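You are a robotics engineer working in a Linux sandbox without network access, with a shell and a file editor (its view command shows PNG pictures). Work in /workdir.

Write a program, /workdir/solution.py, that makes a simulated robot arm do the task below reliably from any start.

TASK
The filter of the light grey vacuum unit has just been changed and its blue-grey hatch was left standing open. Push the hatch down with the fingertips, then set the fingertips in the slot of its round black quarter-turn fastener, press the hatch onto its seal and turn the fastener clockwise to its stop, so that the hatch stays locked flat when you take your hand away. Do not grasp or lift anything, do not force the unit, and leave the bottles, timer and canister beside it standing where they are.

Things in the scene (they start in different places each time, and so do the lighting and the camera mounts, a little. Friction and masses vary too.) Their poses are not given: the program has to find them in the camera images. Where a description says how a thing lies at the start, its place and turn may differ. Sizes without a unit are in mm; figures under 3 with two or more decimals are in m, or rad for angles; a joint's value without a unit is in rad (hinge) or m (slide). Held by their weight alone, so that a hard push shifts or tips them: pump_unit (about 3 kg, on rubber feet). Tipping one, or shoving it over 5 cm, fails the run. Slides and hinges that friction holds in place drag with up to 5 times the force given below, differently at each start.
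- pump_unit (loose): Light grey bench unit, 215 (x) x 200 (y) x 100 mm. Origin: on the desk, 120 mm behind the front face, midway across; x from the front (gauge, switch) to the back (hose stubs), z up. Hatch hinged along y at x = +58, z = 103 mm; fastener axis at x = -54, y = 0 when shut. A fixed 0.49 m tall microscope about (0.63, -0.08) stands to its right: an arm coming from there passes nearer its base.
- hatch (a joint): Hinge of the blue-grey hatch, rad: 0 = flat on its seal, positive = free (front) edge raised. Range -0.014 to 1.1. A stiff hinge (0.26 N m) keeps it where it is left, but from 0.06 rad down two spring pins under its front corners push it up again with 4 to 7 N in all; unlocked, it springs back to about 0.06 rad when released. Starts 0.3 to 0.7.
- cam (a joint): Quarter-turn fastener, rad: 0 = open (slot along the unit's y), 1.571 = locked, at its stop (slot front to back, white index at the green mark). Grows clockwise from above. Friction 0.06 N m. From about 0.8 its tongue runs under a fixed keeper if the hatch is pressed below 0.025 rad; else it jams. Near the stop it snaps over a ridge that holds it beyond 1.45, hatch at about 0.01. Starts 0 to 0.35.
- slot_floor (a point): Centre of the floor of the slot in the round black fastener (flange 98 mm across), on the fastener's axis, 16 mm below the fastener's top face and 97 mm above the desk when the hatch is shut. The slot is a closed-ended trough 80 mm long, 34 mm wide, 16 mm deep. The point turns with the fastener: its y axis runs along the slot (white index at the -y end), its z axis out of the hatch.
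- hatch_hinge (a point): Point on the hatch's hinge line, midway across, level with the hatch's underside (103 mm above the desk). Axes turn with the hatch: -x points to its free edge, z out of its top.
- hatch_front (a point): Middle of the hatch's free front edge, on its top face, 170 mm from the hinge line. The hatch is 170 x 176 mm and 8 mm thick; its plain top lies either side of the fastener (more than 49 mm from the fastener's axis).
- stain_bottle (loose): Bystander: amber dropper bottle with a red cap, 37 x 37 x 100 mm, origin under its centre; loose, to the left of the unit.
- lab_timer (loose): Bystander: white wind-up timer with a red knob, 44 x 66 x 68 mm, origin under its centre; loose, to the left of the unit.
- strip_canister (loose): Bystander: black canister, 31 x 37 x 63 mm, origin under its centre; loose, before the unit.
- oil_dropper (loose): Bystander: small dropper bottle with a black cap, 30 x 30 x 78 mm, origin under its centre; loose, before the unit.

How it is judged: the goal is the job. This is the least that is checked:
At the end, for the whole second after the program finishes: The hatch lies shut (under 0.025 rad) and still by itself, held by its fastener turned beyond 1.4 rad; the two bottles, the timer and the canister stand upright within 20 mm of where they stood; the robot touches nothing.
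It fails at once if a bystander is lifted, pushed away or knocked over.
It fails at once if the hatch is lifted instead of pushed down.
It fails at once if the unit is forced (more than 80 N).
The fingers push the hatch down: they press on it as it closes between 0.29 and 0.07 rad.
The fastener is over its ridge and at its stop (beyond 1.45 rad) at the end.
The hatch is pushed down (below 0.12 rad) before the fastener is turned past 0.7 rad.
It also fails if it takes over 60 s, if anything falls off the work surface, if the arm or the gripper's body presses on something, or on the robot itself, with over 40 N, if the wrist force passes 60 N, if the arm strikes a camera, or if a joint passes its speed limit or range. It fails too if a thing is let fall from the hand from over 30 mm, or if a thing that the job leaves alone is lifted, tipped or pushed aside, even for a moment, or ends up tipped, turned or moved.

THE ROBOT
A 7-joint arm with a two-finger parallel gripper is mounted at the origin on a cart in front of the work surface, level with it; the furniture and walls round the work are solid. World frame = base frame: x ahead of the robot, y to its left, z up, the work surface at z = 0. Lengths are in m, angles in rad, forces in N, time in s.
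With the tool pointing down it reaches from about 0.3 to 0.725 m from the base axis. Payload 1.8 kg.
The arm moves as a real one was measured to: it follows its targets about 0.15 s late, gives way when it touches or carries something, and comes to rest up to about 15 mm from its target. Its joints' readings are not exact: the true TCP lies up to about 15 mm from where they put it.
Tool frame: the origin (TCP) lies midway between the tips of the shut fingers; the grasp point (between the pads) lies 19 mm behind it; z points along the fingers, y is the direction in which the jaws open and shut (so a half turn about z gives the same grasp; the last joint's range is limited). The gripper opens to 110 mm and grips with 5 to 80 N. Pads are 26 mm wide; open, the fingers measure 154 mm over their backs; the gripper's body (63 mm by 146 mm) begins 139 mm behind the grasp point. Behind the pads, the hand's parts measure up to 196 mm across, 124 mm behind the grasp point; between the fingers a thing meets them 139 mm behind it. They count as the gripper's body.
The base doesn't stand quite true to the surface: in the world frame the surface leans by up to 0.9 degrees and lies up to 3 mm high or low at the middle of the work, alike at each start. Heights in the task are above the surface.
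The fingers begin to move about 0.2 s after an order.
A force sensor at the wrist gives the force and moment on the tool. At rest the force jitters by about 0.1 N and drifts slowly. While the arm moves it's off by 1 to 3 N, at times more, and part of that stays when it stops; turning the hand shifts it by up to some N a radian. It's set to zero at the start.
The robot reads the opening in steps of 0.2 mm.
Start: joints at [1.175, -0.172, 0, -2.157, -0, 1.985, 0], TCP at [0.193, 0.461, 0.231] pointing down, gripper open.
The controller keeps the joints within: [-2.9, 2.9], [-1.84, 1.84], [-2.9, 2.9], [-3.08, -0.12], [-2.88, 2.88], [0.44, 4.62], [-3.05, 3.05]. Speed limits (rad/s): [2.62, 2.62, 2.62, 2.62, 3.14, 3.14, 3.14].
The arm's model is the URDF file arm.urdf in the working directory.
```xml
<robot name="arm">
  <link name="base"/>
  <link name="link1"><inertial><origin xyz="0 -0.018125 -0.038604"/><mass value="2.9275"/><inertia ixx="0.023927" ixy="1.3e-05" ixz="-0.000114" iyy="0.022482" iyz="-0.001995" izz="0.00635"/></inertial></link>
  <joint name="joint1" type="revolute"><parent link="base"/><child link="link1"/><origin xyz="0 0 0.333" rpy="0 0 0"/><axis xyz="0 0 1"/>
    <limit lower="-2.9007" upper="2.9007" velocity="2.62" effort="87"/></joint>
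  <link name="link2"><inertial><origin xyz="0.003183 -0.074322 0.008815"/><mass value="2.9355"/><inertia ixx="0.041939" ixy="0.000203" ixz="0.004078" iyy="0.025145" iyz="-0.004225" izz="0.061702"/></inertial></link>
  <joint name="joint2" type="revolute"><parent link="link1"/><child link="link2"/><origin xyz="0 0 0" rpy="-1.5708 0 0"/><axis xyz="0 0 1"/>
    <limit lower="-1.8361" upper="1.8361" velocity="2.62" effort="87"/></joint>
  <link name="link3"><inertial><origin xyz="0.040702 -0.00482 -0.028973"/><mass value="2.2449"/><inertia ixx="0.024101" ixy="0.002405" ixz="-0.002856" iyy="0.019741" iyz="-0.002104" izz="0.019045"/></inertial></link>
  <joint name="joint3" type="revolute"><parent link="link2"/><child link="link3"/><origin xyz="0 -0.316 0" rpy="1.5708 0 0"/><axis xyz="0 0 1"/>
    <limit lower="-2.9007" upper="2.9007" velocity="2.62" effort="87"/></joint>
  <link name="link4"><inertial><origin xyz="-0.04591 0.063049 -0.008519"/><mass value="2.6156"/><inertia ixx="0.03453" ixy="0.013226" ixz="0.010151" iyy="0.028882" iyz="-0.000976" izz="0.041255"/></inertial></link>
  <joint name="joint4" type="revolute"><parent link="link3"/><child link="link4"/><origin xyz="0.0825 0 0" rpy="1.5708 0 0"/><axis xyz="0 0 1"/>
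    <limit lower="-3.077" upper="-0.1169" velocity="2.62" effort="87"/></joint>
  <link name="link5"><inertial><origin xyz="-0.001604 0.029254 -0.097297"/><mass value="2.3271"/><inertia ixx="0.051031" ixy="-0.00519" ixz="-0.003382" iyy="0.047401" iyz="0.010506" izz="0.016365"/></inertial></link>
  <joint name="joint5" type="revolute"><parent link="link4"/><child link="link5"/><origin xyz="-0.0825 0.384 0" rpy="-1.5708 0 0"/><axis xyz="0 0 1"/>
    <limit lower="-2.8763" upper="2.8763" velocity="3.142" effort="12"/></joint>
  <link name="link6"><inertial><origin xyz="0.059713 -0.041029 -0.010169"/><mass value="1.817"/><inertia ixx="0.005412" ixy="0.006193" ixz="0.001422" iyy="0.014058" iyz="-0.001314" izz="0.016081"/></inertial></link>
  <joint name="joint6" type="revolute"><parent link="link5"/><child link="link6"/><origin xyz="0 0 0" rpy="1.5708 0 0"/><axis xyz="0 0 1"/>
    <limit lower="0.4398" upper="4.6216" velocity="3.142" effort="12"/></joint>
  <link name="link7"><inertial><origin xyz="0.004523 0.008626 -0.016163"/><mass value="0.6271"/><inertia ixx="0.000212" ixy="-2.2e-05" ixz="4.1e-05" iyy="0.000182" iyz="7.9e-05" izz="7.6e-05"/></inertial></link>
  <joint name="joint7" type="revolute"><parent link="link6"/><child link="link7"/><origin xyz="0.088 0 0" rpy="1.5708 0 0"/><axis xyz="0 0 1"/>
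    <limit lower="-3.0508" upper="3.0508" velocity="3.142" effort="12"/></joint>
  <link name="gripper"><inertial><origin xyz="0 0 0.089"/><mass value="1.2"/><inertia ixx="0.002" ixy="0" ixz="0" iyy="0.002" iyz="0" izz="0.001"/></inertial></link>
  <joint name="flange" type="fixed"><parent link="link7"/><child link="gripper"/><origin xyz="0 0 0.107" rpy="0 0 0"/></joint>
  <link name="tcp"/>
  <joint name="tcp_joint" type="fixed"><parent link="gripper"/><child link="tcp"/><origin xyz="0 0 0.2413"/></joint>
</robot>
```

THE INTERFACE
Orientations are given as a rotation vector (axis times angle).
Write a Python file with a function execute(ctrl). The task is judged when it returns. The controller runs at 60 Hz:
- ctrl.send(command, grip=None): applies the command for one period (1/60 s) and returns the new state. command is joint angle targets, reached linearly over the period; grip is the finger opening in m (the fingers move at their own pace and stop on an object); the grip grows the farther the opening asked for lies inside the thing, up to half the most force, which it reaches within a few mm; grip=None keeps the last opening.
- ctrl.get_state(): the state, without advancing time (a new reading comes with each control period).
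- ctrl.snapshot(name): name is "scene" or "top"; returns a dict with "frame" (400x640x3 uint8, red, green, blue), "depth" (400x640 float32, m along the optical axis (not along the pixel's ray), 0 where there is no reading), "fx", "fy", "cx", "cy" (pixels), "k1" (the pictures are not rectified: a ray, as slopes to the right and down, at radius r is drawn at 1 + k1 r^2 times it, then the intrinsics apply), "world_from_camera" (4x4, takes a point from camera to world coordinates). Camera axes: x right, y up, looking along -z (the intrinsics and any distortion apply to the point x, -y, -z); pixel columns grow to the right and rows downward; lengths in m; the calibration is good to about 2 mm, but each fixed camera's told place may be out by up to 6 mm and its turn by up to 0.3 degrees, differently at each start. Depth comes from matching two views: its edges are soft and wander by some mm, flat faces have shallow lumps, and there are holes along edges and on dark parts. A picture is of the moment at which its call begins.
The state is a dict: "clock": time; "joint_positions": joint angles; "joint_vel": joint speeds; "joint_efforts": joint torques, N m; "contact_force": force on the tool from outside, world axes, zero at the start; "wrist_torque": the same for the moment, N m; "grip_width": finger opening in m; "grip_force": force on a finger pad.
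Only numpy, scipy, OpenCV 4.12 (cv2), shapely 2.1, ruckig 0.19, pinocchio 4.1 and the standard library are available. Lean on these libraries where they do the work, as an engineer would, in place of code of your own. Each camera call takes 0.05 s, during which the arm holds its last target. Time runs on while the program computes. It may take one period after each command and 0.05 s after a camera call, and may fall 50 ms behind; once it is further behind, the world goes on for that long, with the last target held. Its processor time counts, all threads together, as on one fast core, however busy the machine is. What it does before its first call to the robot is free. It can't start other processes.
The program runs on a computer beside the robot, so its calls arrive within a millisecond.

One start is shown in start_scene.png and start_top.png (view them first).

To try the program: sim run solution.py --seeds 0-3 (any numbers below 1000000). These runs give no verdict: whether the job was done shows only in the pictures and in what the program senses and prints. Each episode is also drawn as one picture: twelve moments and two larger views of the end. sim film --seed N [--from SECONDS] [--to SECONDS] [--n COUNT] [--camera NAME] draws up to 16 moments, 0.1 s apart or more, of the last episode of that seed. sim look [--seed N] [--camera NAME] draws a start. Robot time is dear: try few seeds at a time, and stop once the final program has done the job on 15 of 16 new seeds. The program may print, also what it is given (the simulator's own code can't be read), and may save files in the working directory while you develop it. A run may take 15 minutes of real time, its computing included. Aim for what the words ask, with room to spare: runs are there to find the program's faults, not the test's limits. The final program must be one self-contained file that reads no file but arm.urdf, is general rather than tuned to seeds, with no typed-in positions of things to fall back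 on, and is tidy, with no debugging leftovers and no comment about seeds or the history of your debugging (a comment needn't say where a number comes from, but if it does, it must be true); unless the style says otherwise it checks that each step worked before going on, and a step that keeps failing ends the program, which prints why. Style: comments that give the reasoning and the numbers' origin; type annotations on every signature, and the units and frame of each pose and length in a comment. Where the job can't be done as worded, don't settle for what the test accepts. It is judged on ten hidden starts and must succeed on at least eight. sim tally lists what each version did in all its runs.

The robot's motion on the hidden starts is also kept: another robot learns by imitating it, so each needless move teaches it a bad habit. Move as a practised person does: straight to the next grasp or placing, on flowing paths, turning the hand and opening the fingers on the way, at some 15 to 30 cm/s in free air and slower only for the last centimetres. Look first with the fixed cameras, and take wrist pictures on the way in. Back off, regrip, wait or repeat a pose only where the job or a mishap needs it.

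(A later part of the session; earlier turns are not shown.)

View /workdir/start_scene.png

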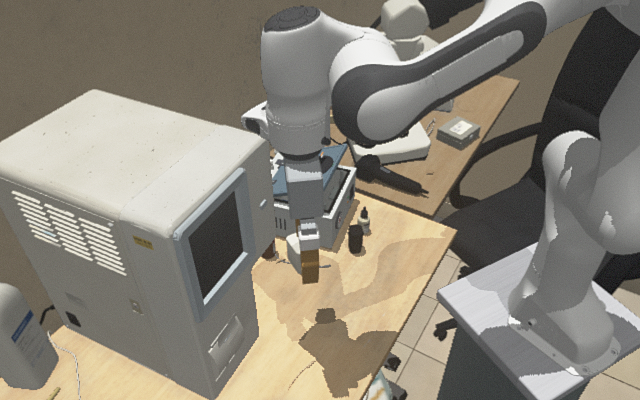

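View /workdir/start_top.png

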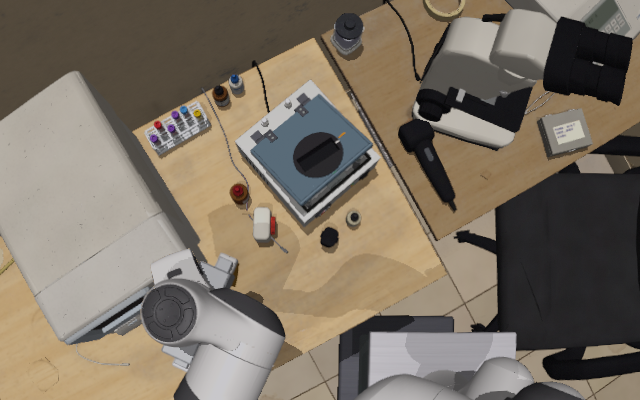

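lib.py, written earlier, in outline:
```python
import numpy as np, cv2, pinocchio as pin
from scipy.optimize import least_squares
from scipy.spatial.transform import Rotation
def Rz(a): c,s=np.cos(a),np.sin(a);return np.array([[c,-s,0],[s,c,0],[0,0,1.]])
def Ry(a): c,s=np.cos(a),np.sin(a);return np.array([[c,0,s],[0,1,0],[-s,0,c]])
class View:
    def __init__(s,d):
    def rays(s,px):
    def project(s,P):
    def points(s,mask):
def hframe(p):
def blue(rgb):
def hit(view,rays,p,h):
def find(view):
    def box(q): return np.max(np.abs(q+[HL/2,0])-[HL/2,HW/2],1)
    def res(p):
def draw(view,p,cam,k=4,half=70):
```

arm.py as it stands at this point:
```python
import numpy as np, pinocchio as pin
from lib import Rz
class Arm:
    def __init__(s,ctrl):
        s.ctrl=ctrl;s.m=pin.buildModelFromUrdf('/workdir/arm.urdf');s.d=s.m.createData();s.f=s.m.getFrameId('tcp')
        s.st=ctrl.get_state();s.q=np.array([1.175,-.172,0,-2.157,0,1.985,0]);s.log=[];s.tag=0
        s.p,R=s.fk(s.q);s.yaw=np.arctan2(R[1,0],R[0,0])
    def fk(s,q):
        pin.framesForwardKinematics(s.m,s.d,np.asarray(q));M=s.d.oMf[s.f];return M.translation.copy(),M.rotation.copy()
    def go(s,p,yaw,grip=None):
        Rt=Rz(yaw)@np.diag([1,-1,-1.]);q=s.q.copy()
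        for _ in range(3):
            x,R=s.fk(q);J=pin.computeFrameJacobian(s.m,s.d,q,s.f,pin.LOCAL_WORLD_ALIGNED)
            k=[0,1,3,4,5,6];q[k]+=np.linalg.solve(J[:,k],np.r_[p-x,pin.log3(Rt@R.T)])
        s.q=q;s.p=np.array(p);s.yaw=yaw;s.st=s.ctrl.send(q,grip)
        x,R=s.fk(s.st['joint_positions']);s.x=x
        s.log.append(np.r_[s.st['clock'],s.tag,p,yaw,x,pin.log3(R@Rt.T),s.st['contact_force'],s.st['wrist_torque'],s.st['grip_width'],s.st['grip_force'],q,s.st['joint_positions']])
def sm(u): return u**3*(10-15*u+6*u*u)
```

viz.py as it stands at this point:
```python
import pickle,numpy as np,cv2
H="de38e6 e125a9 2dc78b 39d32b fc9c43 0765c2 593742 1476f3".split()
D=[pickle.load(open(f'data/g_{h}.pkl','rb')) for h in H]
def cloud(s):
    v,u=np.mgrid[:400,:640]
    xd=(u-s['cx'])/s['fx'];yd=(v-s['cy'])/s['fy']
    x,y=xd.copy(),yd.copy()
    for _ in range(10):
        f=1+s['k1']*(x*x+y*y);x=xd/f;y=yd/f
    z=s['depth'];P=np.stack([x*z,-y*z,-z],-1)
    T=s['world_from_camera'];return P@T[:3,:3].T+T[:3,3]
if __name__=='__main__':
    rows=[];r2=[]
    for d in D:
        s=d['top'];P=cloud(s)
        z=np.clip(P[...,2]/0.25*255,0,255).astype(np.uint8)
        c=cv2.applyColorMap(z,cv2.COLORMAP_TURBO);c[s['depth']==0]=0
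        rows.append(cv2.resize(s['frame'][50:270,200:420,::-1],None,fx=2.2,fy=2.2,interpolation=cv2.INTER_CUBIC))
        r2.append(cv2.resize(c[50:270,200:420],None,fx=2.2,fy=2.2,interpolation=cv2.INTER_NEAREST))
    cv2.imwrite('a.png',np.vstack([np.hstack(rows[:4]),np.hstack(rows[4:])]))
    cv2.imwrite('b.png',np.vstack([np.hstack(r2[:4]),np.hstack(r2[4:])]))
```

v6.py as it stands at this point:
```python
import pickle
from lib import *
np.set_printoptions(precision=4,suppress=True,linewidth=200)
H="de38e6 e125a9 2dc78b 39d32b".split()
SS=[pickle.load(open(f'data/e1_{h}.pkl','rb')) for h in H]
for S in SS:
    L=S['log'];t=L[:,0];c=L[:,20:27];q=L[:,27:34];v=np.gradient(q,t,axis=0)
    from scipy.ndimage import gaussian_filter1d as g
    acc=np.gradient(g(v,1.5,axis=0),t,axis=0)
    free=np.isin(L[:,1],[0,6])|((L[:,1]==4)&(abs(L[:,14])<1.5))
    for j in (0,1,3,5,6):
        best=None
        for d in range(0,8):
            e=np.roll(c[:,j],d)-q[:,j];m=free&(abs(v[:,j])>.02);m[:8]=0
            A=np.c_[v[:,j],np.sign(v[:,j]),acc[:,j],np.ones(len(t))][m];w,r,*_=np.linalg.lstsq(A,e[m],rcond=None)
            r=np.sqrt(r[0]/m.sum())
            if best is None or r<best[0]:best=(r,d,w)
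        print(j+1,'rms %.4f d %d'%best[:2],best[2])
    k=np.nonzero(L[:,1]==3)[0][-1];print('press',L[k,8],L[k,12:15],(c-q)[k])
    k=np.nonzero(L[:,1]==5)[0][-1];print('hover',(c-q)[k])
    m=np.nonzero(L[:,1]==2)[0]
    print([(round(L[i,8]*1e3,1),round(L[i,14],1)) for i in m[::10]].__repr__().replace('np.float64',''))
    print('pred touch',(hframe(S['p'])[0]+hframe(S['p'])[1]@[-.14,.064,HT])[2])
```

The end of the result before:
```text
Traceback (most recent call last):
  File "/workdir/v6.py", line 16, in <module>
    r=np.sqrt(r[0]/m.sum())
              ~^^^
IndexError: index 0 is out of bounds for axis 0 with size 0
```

```bash
cd /workdir; sed -i 's/r=np.sqrt(r\[0\]\/m.sum())/r=np.std(A@w-e[m]) if m.sum() else 1/' v6.py; python v6.py
```

```text
1 rms 0.0034 d 2 [ 0.1113  0.0066  0.0061 -0.0066]
2 rms 0.0052 d 3 [ 0.1337  0.011   0.0157 -0.0041]
4 rms 0.0063 d 7 [ 0.0981  0.0129  0.0027 -0.0021]
6 rms 0.0124 d 7 [ 0.0429  0.0114  0.0024 -0.0182]
7 rms 0.0060 d 4 [0.1183 0.0127 0.0025 0.0124]
press 0.11397460838851803 [-0.5219 -0.4801 19.6132] [-0.0169  0.0258  0.0166 -0.0255 -0.      0.0486  0.0218]
hover [-0.014   0.0038  0.0122  0.0191 -0.     -0.0336 -0.0167]
[((190.5), (-0.0)), ((190.0), (0.4)), ((183.1), (0.1)), ((172.7), (-0.1)), ((163.7), (1.9)), ((158.1), (3.7)), ((149.9), (3.0)), ((141.1), (2.9)), ((133.3), (3.0)), ((126.8), (2.4)), ((126.0), (7.2)), ((125.5), (7.5)), ((123.8), (8.1)), ((122.1), (8.4)), ((120.4), (9.2)), ((118.5), (9.9)), ((116.3), (10.7)), ((114.5), (14.3)), ((114.4), (15.4)), ((114.1), (18.0))]
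pred touch 0.162271859738229
1 rms 0.0020 d 3 [ 0.0946  0.0047  0.0047 -0.0047]
2 rms 0.0041 d 7 [ 0.1197  0.0029  0.0104 -0.0055]
4 rms 0.0047 d 7 [ 0.1139  0.0091  0.0011 -0.0022]
6 rms 0.0133 d 0 [ 0.0576  0.0301  0.0077 -0.0068]
7 rms 0.0168 d 5 [0.1288 0.01   0.0002 0.003 ]
press 0.11383410263847138 [-2.3551 -0.6325 19.6836] [-0.0168  0.0312  0.0095 -0.0264 -0.      0.0581 -0.0222]
hover [-0.0071 -0.0029  0.004   0.0142 -0.0064 -0.0334 -0.0168]
[((217.1), (-0.0)), ((216.3), (0.9)), ((209.0), (-0.1)), ((200.6), (0.0)), ((195.9), (3.0)), ((192.8), (3.1)), ((184.6), (2.0)), ((175.9), (2.6)), ((167.9), (2.7)), ((159.6), (2.7)), ((151.2), (2.9)), ((143.1), (3.2)), ((135.2), (3.1)), ((128.4), (2.8)), ((125.7), (4.5)), ((125.4), (6.9)), ((124.6), (8.1)), ((122.7), (8.7)), ((120.5), (9.4)), ((118.4), (10.2)), ((116.3), (11.1)), ((114.3), (13.3)), ((114.1), (16.1))]
pred touch 0.19397756718234188
1 rms 0.0034 d 0 [ 0.1385  0.0074  0.01   -0.0074]
2 rms 0.0051 d 4 [ 0.122   0.0111  0.0139 -0.0035]
4 rms 0.0059 d 6 [ 0.1117  0.0138  0.0045 -0.0025]
6 rms 0.0128 d 7 [ 0.0669  0.0071  0.003  -0.0203]
7 rms 0.0059 d 4 [0.1182 0.0138 0.0025 0.0118]
press 0.1141627186055148 [-0.8413 -0.2008 19.7352] [-0.0185  0.0249  0.0176 -0.0262 -0.      0.0459  0.0175]
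hover [-0.0151  0.0032  0.0132  0.0197 -0.     -0.0369 -0.0167]
[((201.8), (0.1)), ((201.4), (0.7)), ((194.9), (0.5)), ((184.3), (0.1)), ((177.1), (3.3)), ((173.1), (3.8)), ((164.4), (2.9)), ((154.9), (2.9)), ((146.3), (2.8)), ((138.0), (3.0)), ((129.9), (3.2)), ((125.4), (6.9)), ((125.3), (7.7)), ((124.0), (8.0)), ((122.2), (8.5)), ((120.5), (9.3)), ((118.9), (9.9)), ((117.4), (10.5)), ((115.8), (11.2)), ((114.6), (14.8)), ((114.5), (16.2))]
pred touch 0.17601591445663117
1 rms 0.0024 d 0 [ 0.1346  0.0074  0.0092 -0.0074]
2 rms 0.0072 d 7 [ 0.1217 -0.0001  0.0097 -0.0082]
4 rms 0.0050 d 7 [ 0.115   0.0067  0.0016 -0.0001]
6 rms 0.0135 d 7 [ 0.0236  0.0279  0.0012 -0.002 ]
7 rms 0.0048 d 3 [0.1364 0.0166 0.0044 0.007 ]
press 0.11348995079411578 [-3.3617 -1.5837 19.8819] [-0.0188  0.0324  0.013  -0.025  -0.      0.0667 -0.0212]
hover [-0.0147 -0.0033  0.0128  0.0144 -0.     -0.0356 -0.0186]
[((193.2), (-0.2)), ((192.0), (0.6)), ((183.7), (-0.1)), ((174.3), (-0.2)), ((165.9), (-0.2)), ((158.6), (1.6)), ((151.1), (1.7)), ((142.9), (1.3)), ((135.1), (1.7)), ((127.4), (1.4)), ((125.5), (5.4)), ((125.1), (5.9)), ((123.2), (6.5)), ((120.9), (7.1)), ((118.7), (7.7)), ((116.5), (8.5)), ((114.4), (9.4)), ((114.0), (13.4)), ((113.8), (16.3))]
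pred touch 0.16412368235498534
```

```bash
cd /workdir; cat > v7.py <<'E'
import pickle,shapely,time
from lib import *
from arm import *
np.set_printoptions(precision=4,suppress=True,linewidth=200)
class C:
    def get_state(s):return None
a=Arm(C())
def outline(rgb,mask,keep=None):
    out=[]
    for flip in(False,True):
        m,img=(mask.T,rgb.transpose(1,0,2)) if flip else (mask,rgb)
        v,u=np.nonzero(m[:,1:-2]!=m[:,2:-1])
        c=img[v[:,None],u[:,None]+np.arange(4)].astype(float)
        d=c[:,0]-c[:,3];al=np.einsum('nkc,nc->nk',c[:,1:3]-c[:,3:],d)/np.maximum((d*d).sum(1,keepdims=True),1)
        p=np.c_[u+.5+np.clip(al,0,1).sum(1),v]
        ok=(m[v,u]==m[v,u+1])&(m[v,u+2]==m[v,u+3])
        if keep is not None: ok&=keep(np.where(m[v,u][:,None],c[:,3],c[:,0]))
        out.append((p[:,::-1] if flip else p)[ok])
    return np.vstack(out)
def warmth(c):
    c=np.asarray(c,np.float32);return (c[...,0]-c[...,2])/(c[...,0]+c[...,2]+10)
def fit_hatch(v,p,free):
    w=warmth(cv2.GaussianBlur(v.rgb,(3,3),.6))
    m=w<-.07
    px=outline(v.rgb,m);rays=v.rays(px)
    def box(q): return np.max(np.abs(q+[HL/2,0])-[HL/2,HW/2],1)
    k=box(hit(v,rays,p,HT))<.03;px=px[k];rays=rays[k]
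    def res(z):
        pp=p.copy();pp[free]=z
        b=np.minimum(box(hit(v,rays,pp,HT)),box(hit(v,rays,pp,0)))
        d=np.linalg.norm(hit(v,rays,pp,FT-.001)+[AX,0],axis=1)-FR
        return np.where(abs(b)<abs(d),b,d)
    z=p[free]
    for sc in(.006,.0015): r=least_squares(res,z,loss='cauchy',f_scale=sc,x_scale='jac');z=r.x
    pp=p.copy();pp[free]=z
    return pp,px,r.fun
def fit_tip(v,x,R,w,shape=None):
    wm=warmth(cv2.GaussianBlur(v.rgb,(3,3),.6))
    px=outline(v.rgb,wm>.17,lambda c:warmth(c)<.08)
    uv=v.project(x)[0];px=px[np.linalg.norm(px-uv,axis=1)<26]
    def sil(x,t0,sl,hw=.013):
        h=.07
        return shapely.union_all([shapely.convex_hull(shapely.multipoints(v.project(x+np.array([[sx*hw,s*(w/2+t),-z] for sx in(-1,1) for z,tt in((0,t0),(h,t0+sl*h)) for t in(0,tt)])@R.T))) for s in(-1,1)]).buffer(.3).buffer(-.3)
    pts=shapely.points(px)
    def res(z):
        S=sil(x+np.r_[z[:2],0]*1e-3,*(shape or (z[2]*1e-3,z[3],z[4]*1e-3)))
        return shapely.distance(S.boundary,pts)*np.where(shapely.contains(S,pts),-1,1)
    z=np.array([0,0.] if shape else [0,0,1,.5,13])
    for sc in(4,.7): r=least_squares(res,z,loss='cauchy',f_scale=sc,diff_step=None);z=r.x
    return z,px,r.fun,sil(x+np.r_[z[:2],0]*1e-3,*(shape or (z[2]*1e-3,z[3],z[4]*1e-3)))
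if __name__=='__main__':
  H="de38e6 e125a9 2dc78b 39d32b".split();rows=[]
  for h in H:
    S=pickle.load(open(f'data/e1_{h}.pkl','rb'));r=[];print(h)
    for n,th in zip('1234',(S['p'][3],0,.055,.055)):
        v=View(S['scene'+n]);x,R=a.fk(S['q'+n]['joint_positions']);x[2]-=.003
        p=S['p'].copy();p[3]=th;t=time.time()
        ph,px,f=fit_hatch(v,p,[0,1]);ph4,*_=fit_hatch(v,p,[0,1,2,3])
        z,px2,f2,sil=fit_tip(v,x,R,S['q'+n]['grip_width'],(.001,.5,.013));z5,*_=fit_tip(v,x,R,S['q'+n]['grip_width'])
        print(n,'hatch',((ph-p)[:2]*1e3).round(1),((ph4-p)*1e3).round(1),len(f),np.mean(abs(f)<.002).round(2),'tip',z.round(1),z5.round(2),len(f2),np.mean(abs(f2)<.7).round(2),'rel',(z-(ph-p)[:2]*1e3).round(1))
        uv=v.project(x)[0];c=uv.astype(int)-[48,46];k=5
        img=cv2.resize(v.rgb[c[1]:c[1]+96,c[0]:c[0]+96,::-1],None,fx=k,fy=k,interpolation=cv2.INTER_CUBIC)
        for q,e in zip(px,f):cv2.circle(img,tuple(((q-c+.5)*k).astype(int)),1,(0,255,0) if abs(e)<.002 else (0,0,255),-1)
        for q,e in zip(px2,f2):cv2.circle(img,tuple(((q-c+.5)*k).astype(int)),1,(0,255,255),-1)
        for g in shapely.get_parts(sil):cv2.polylines(img,[((shapely.get_coordinates(g)-c+.5)*k).astype(np.int32)],True,(255,0,255))
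        r.append(img)
    rows.append(np.hstack(r))
  cv2.imwrite('scene.png',np.vstack(rows))
E
python v7.py
```

View /workdir/scene.png

```text
Traceback (most recent call last):
  File "/workdir/v7.py", line 1, in <module>
    import pickle,shapely,time
ImportError: libstdc++.so.6: cannot open shared object file: No such file or directory
```

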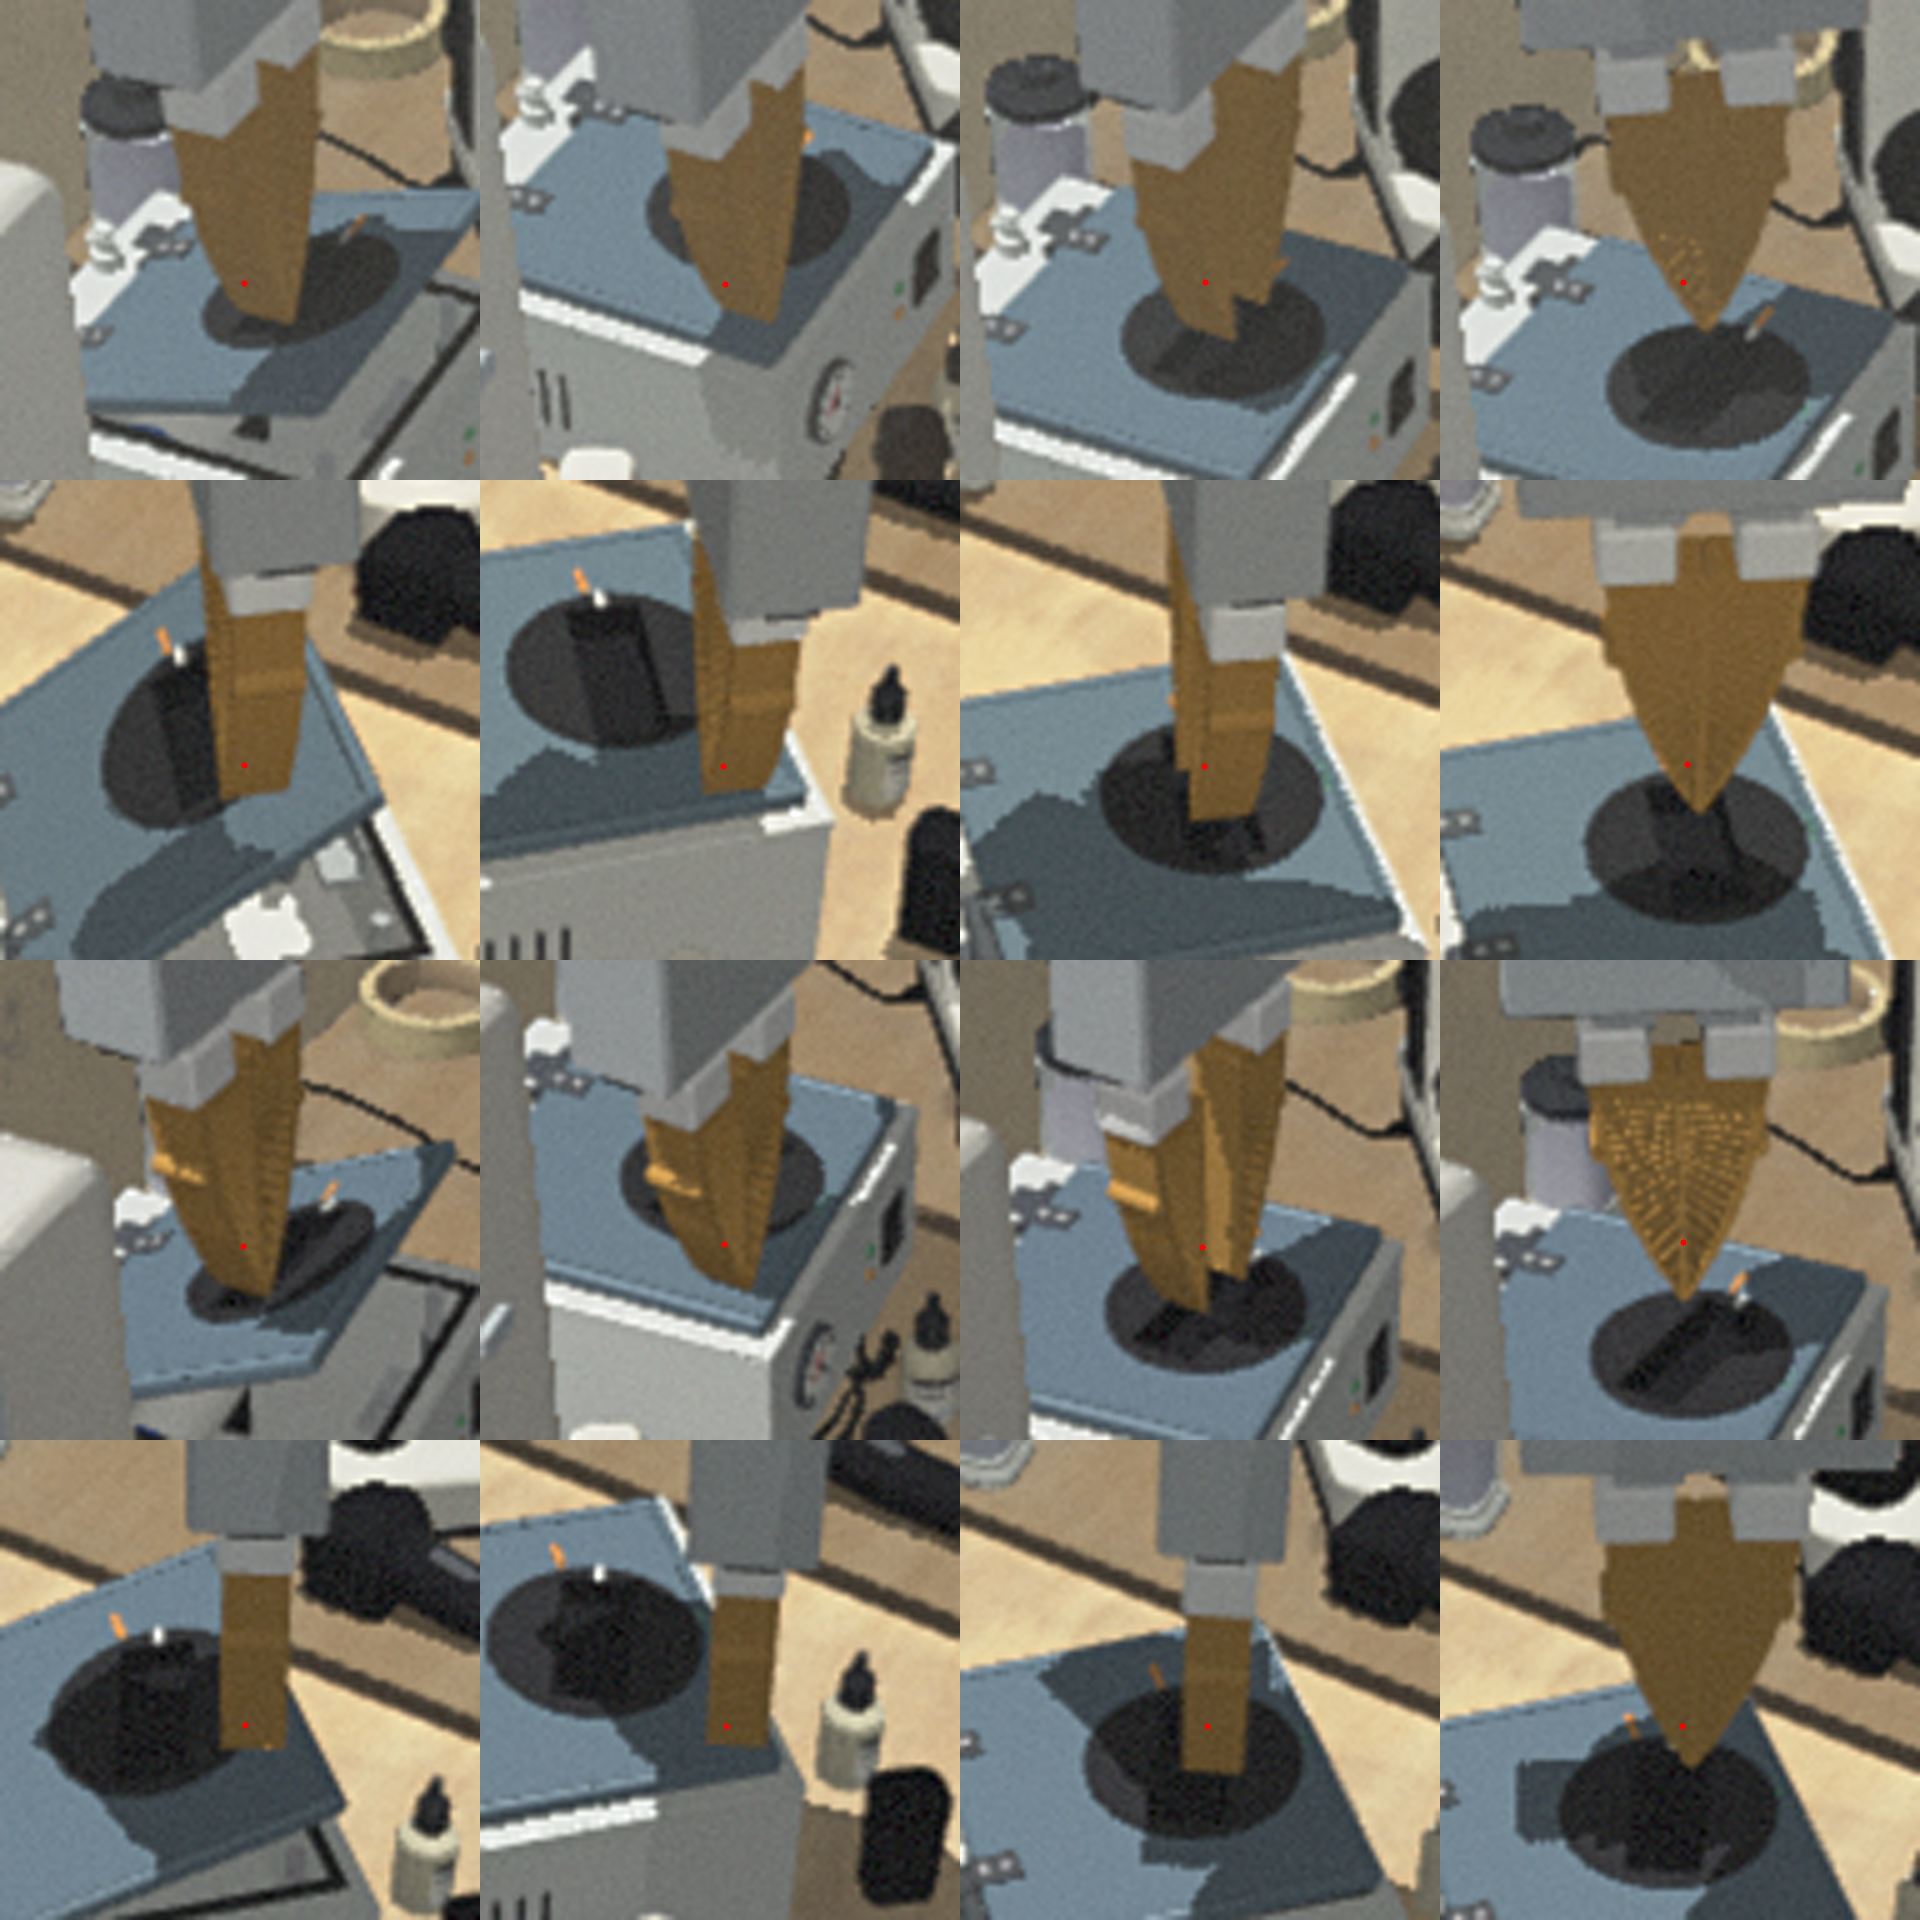

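```bash
cd /workdir; python - <<'E'
s=open('v7.py').read()
s=s.replace('import pickle,shapely,time','import pickle,time')
i=s.index('        return shapely.union_all');j=s.index('    z=np.array([0,0.]')
s=s[:i]+'''        out=[]
        for s in(-1,1):
            P=v.project(x+np.array([[sx*hw,s*(w/2+t),-z] for sx in(-1,1) for z,tt in((0,t0),(h,t0+sl*h)) for t in(0,tt)])@R.T)
            out.append(P[cv2.convexHull(P.astype(np.float32),returnPoints=False)[:,0]])
        return out
    def sd(P):
        e=np.roll(P,-1,0)-P;n=np.c_[e[:,1],-e[:,0]]/np.linalg.norm(e,axis=1,keepdims=True)
        return (px@n.T-(P*n).sum(1)).max(1)
    def res(z):
        return np.minimum(*map(sd,sil(x+np.r_[z[:2],0]*1e-3,*(shape or (z[2]*1e-3,z[3],z[4]*1e-3)))))
'''+s[j:]
s=s.replace('shapely.get_parts(sil)','sil').replace('shapely.get_coordinates(g)','g')
open('v7.py','w').write(s)
E
python v7.py
```

View /workdir/scene.png

```text
de38e6
1 hatch [-16.5   3.8] [ -10.4   -7.  -101.9    7.1] 368 0.25 tip [-21.7   1.4] [-19.31   0.81   2.86   0.39  14.38] 82 0.82 rel [-5.2 -2.4]
2 hatch [-14.   -0.2] [-14.   -0.8 -32.5  25.6] 307 0.38 tip [-19.6  -0.4] [-14.59  -1.42   3.44   0.36  16.11] 78 0.79 rel [-5.6 -0.2]
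3 hatch [-16.1   3.1] [-12.2  -0.9 -53.5   4.3] 436 0.34 tip [-23.2   1.9] [-20.69   3.45   0.     0.32  17.64] 100 0.62 rel [-7.1 -1.3]
4 hatch [-15.2   3.7] [-11.5  -0.4 -46.1  -3.4] 472 0.41 tip [-53.    6.4] [-36.18  -5.26  14.7    0.5    0.  ] 74 0.54 rel [-37.8   2.7]
e125a9
1 hatch [ 1.  -1.9] [  4.6  -3.7   4.8 -40.8] 509 0.43 tip [-12.    3.4] [-3.45 -1.58 10.89  0.34 13.09] 95 0.68 rel [-13.    5.3]
2 hatch [ 2.2 -3.7] [  3.6  -2.5  33.8 -45.9] 465 0.46 tip [-10.4   2. ] [-11.19   2.11   0.25  -0.94  12.11] 87 0.67 rel [-12.6   5.7]
3 hatch [0.8 2.4] [  4.8  -0.5  18.3 -72.4] 479 0.45 tip [-13.4   3.7] [ 1.54 -5.7  17.83  0.23 13.69] 117 0.62 rel [-14.2   1.4]
4 hatch [0.8 2.4] [  4.9  -0.5  16.9 -72. ] 484 0.44 tip [-14.6   5. ] [-31.68  -8.62  22.48   0.48  -0.  ] 96 0.6 rel [-15.4   2.6]
2dc78b
1 hatch [-20.6  11.4] [-15.5  12.1   4.5 -30.5] 284 0.46 tip [-23.1  11.3] [-21.84  12.25   1.04  -0.41  16.75] 82 0.78 rel [-2.5 -0.1]
2 hatch [-12.9  11.7] [-11.9  10.5 -10.7  -1.4] 368 0.55 tip [-19.3   9.8] [-13.79   9.05   3.34   0.36  16.98] 95 0.72 rel [-6.4 -1.9]
3 hatch [-16.9  12.9] [-13.7  11.1 -10.7 -17.9] 354 0.58 tip [-23.7  12.3] [-20.54  13.83  -0.     0.33  18.25] 108 0.63 rel [-6.8 -0.7]
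4 hatch [-16.9  12.6] [-13.1  10.7 -10.6 -23.9] 401 0.52 tip [-46.6  14.8] [17664.95 -8515.16    22.92    -1.07 19376.01] 95 0.47 rel [-29.7   2.2]
39d32b
1 hatch [-4.9  8.8] [   2.3   10.1   40.6 -117.7] 497 0.39 tip [-9.6  2.3] [ 12.9  -15.08  29.28  -1.32  16.25] 68 0.75 rel [-4.7 -6.5]
2 hatch [ 2.1 11.2] [  2.2   9.2  25.6 -30.1] 503 0.61 tip [-8.   0.1] [ 39.92 -36.48  -0.14  18.69  17.14] 55 0.76 rel [-10.1 -11. ]
3 hatch [ 1.9 11.7] [  3.4  10.1  12.  -30.7] 508 0.59 tip [-10.4   2.6] [-1.49 -2.57 11.11 -0.29 13.92] 129 0.53 rel [-12.3  -9.1]
4 hatch [ 1.9 11.6] [  3.9  10.1   4.8 -27.1] 492 0.6 tip [-12.6   4. ] [-28.39  -9.29  22.49   0.46  -0.  ] 90 0.6 rel [-14.6  -7.6]
```

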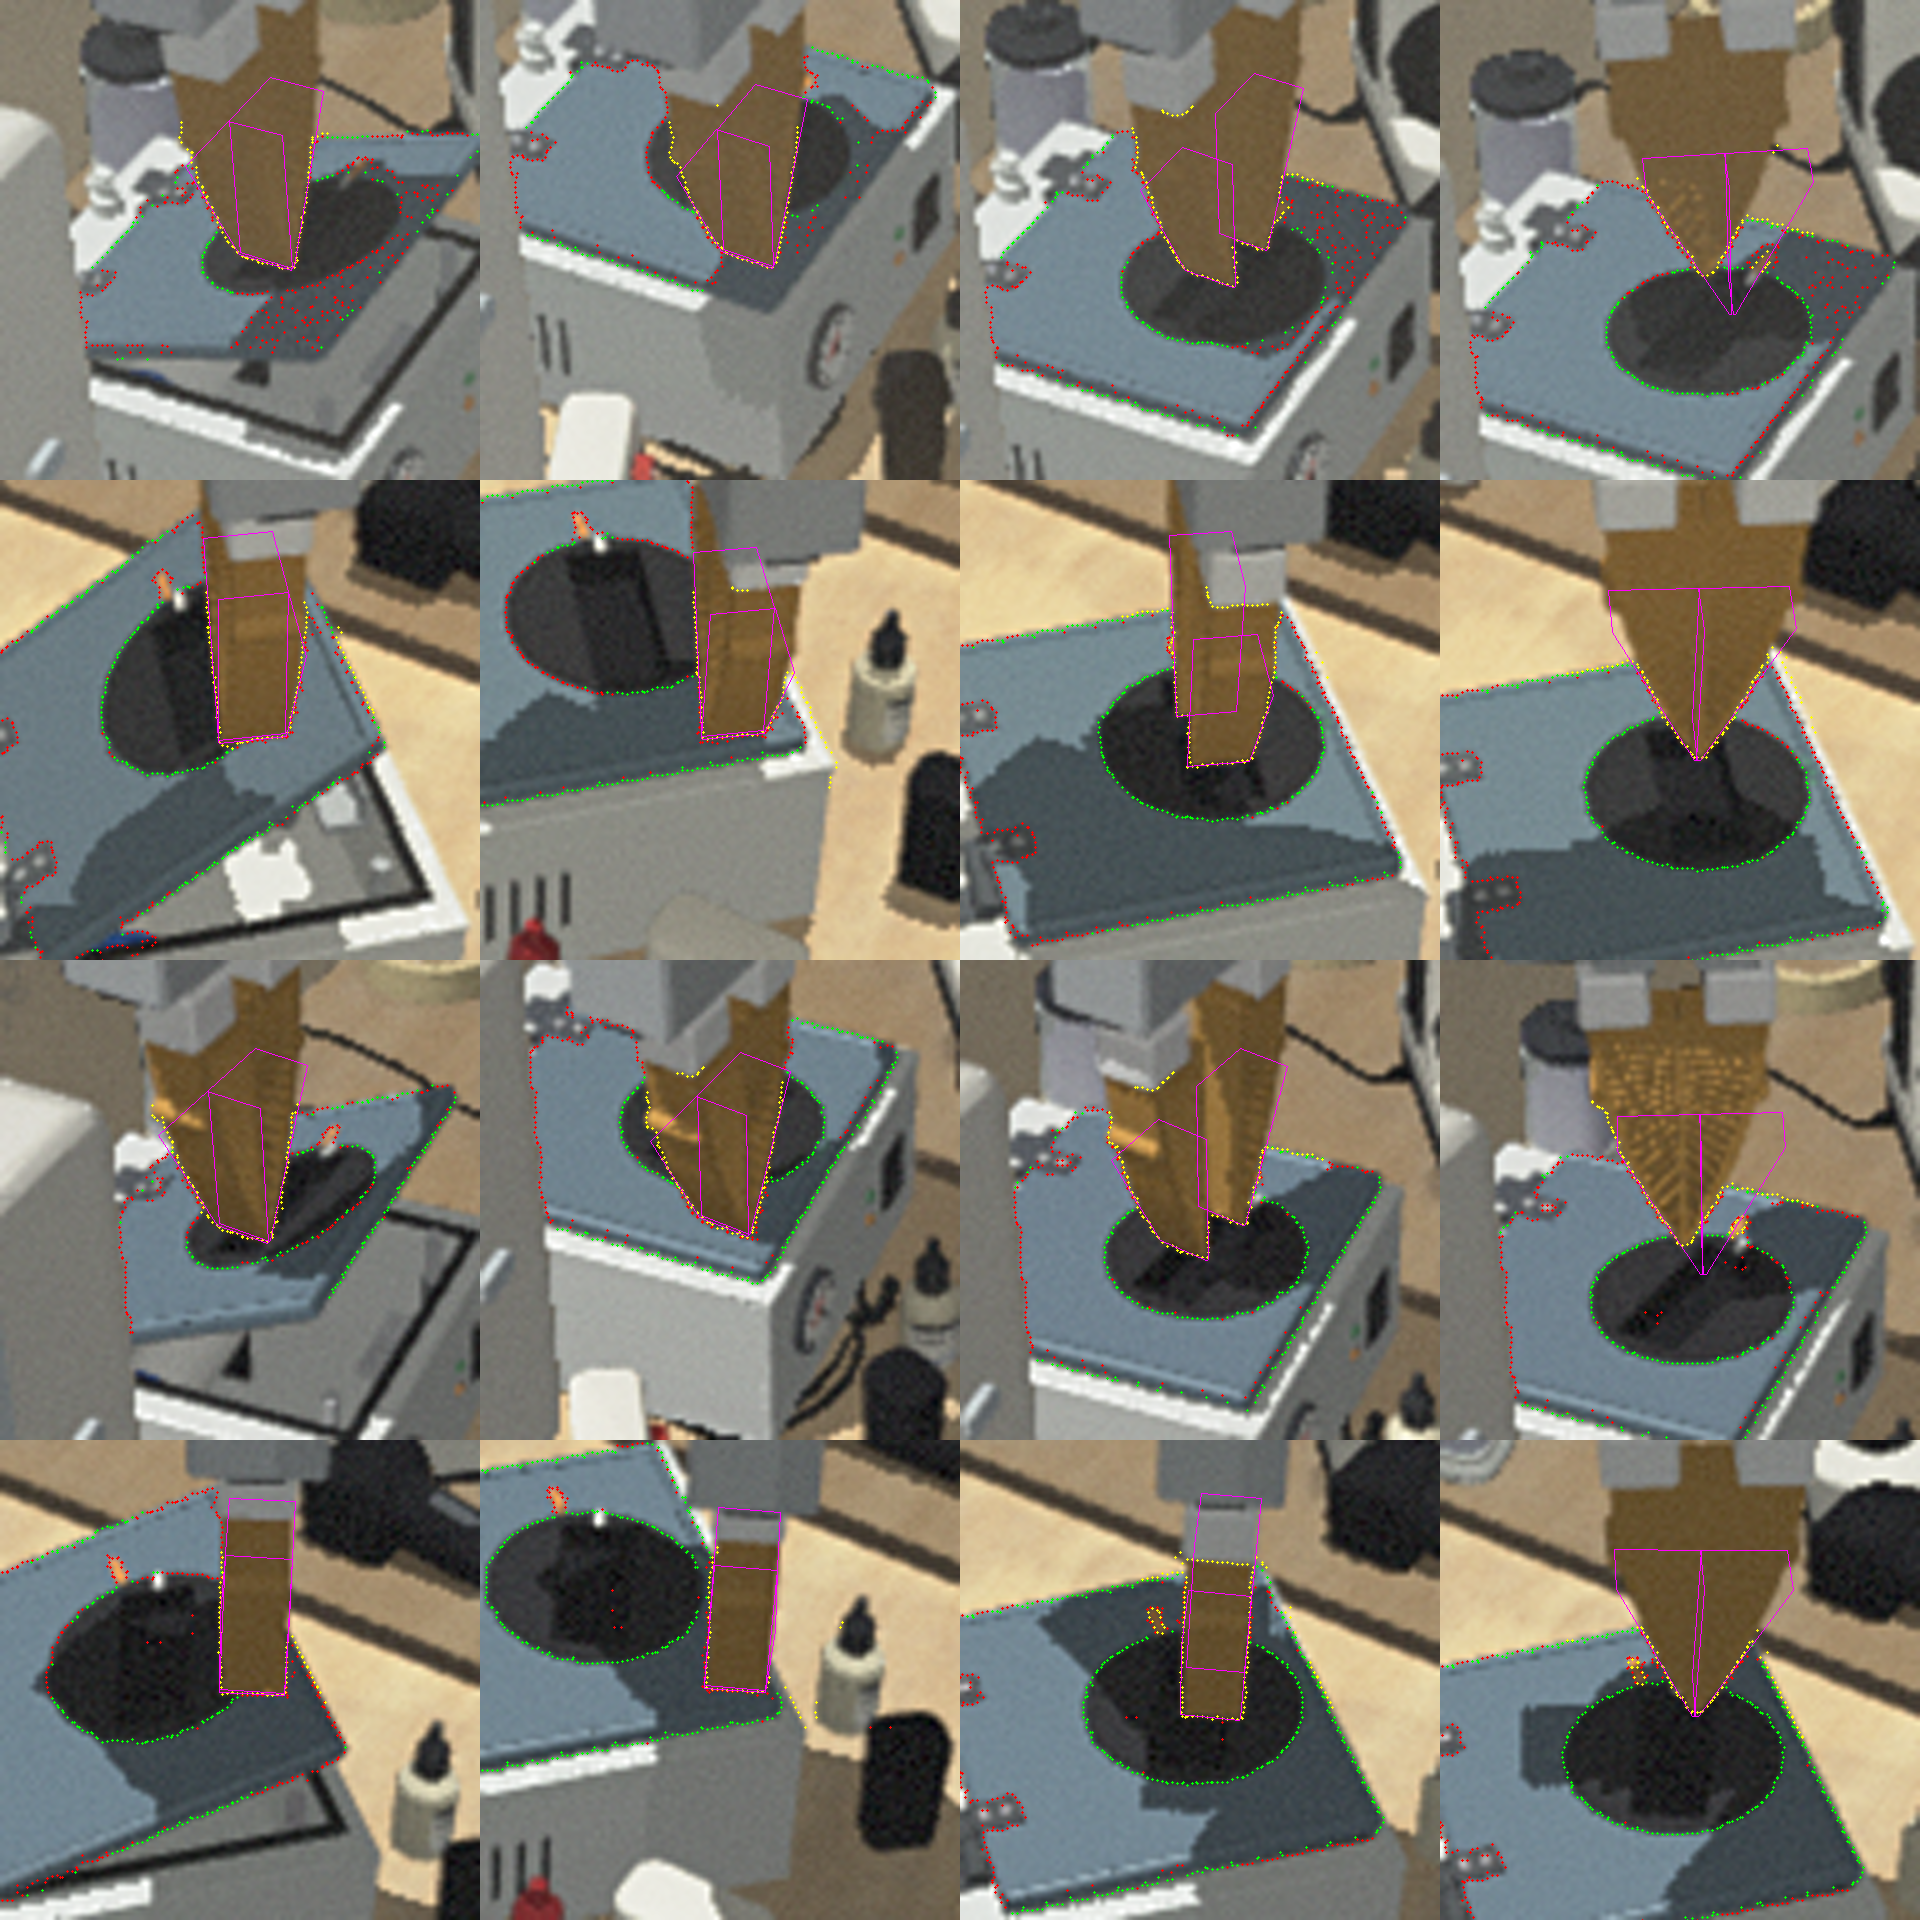

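```bash
cd /workdir; cat > v8.py <<'E'
from v7 import *
from viz import D
for d in D:
    v=View(d['top']);p,cam,*_=find(v)
    pp,px,f=fit_hatch(v,p,[0,1,2,3]);q=hit(v,v.rays(px),pp,HT)
    def med(m):return round(float(np.median(f[m&(abs(f)<.005)]))*1e3,1)
    print(((pp-p)*1e3).round(1),'rear',med(q[:,0]>-.005),'front',med((q[:,0]<-.165)),'L',med(q[:,1]>.083),'R',med(q[:,1]<-.083),'disc',med(abs(np.linalg.norm(q+[AX,0],axis=1)-FR)<.004))
H="de38e6 e125a9 2dc78b 39d32b".split();rows=[]
for h in H:
    S=pickle.load(open(f'data/e1_{h}.pkl','rb'))
    v=View(S['scene2']);x,R=a.fk(S['q2']['joint_positions']);uv=v.project(x)[0];c=uv.astype(int)-[60,56];k=4
    crop=v.rgb[c[1]:c[1]+100,c[0]:c[0]+120]
    w=warmth(cv2.GaussianBlur(crop,(3,3),.6))
    im=cv2.applyColorMap(np.clip((w+.25)/.8*255,0,255).astype(np.uint8),cv2.COLORMAP_TURBO)
    b=cv2.applyColorMap(np.clip((np.log(crop[...,2]+1.)-3)/2.2*255,0,255).astype(np.uint8),cv2.COLORMAP_TURBO)
    rows.append(cv2.resize(np.vstack([crop[...,::-1],im,b]),None,fx=k,fy=k,interpolation=cv2.INTER_NEAREST))
    print(np.histogram(w,np.arange(-.24,.6,.03))[0])
cv2.imwrite('a.png',np.hstack(rows))
E
python v8.py
```

View /workdir/a.png

```text
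[ 0.1  0.2  1.4 -7.2] rear 0.0 front 0.4 L 1.6 R 1.5 disc 0.2
[  0.1   0.4   1.  -10.3] rear -0.3 front 0.3 L 1.9 R 1.0 disc 0.3
[  0.4   0.3   1.3 -12.5] rear -0.3 front 0.2 L 2.1 R 1.0 disc 0.5
[-0.2 -0.   0.8  4. ] rear -0.0 front 1.0 L 1.5 R 1.4 disc -0.0
[ 0.1  0.3  1.3 -5.6] rear -0.2 front 0.2 L 1.4 R 0.8 disc 0.1
[ -0.2   0.7   5.8 -12.4] rear -0.2 front 0.4 L 1.5 R 0.9 disc -0.0
[ 0.4  0.1  0.1 -9.9] rear -0.3 front 0.1 L 2.2 R 1.5 disc 0.7
[ 0.5  0.   1.  -8.5] rear -0.2 front 0.5 L 2.5 R 1.6 disc 0.0
[   0    0    0    2 1187  385  259 1311 5385  648  384  374  331  755  212   37  276  450    3    1    0    0    0    0    0    0    0]
[   0    0    0    0 1833  567  310  649 3502  449  134  237  136  629 2654  300   25   29   29   36  343  138    0    0    0    0    0]
[   0    0    1   89 1301  186  345 1513 4331  807  208  273  291  961  851   40   22   24   27  156  495   79    0    0    0    0    0]
[   0    1    0  654 1512  238  582 1604 2421  174  213  153  451 2353 1272   18   22   18   24  155  134    1    0    0    0    0    0]
```

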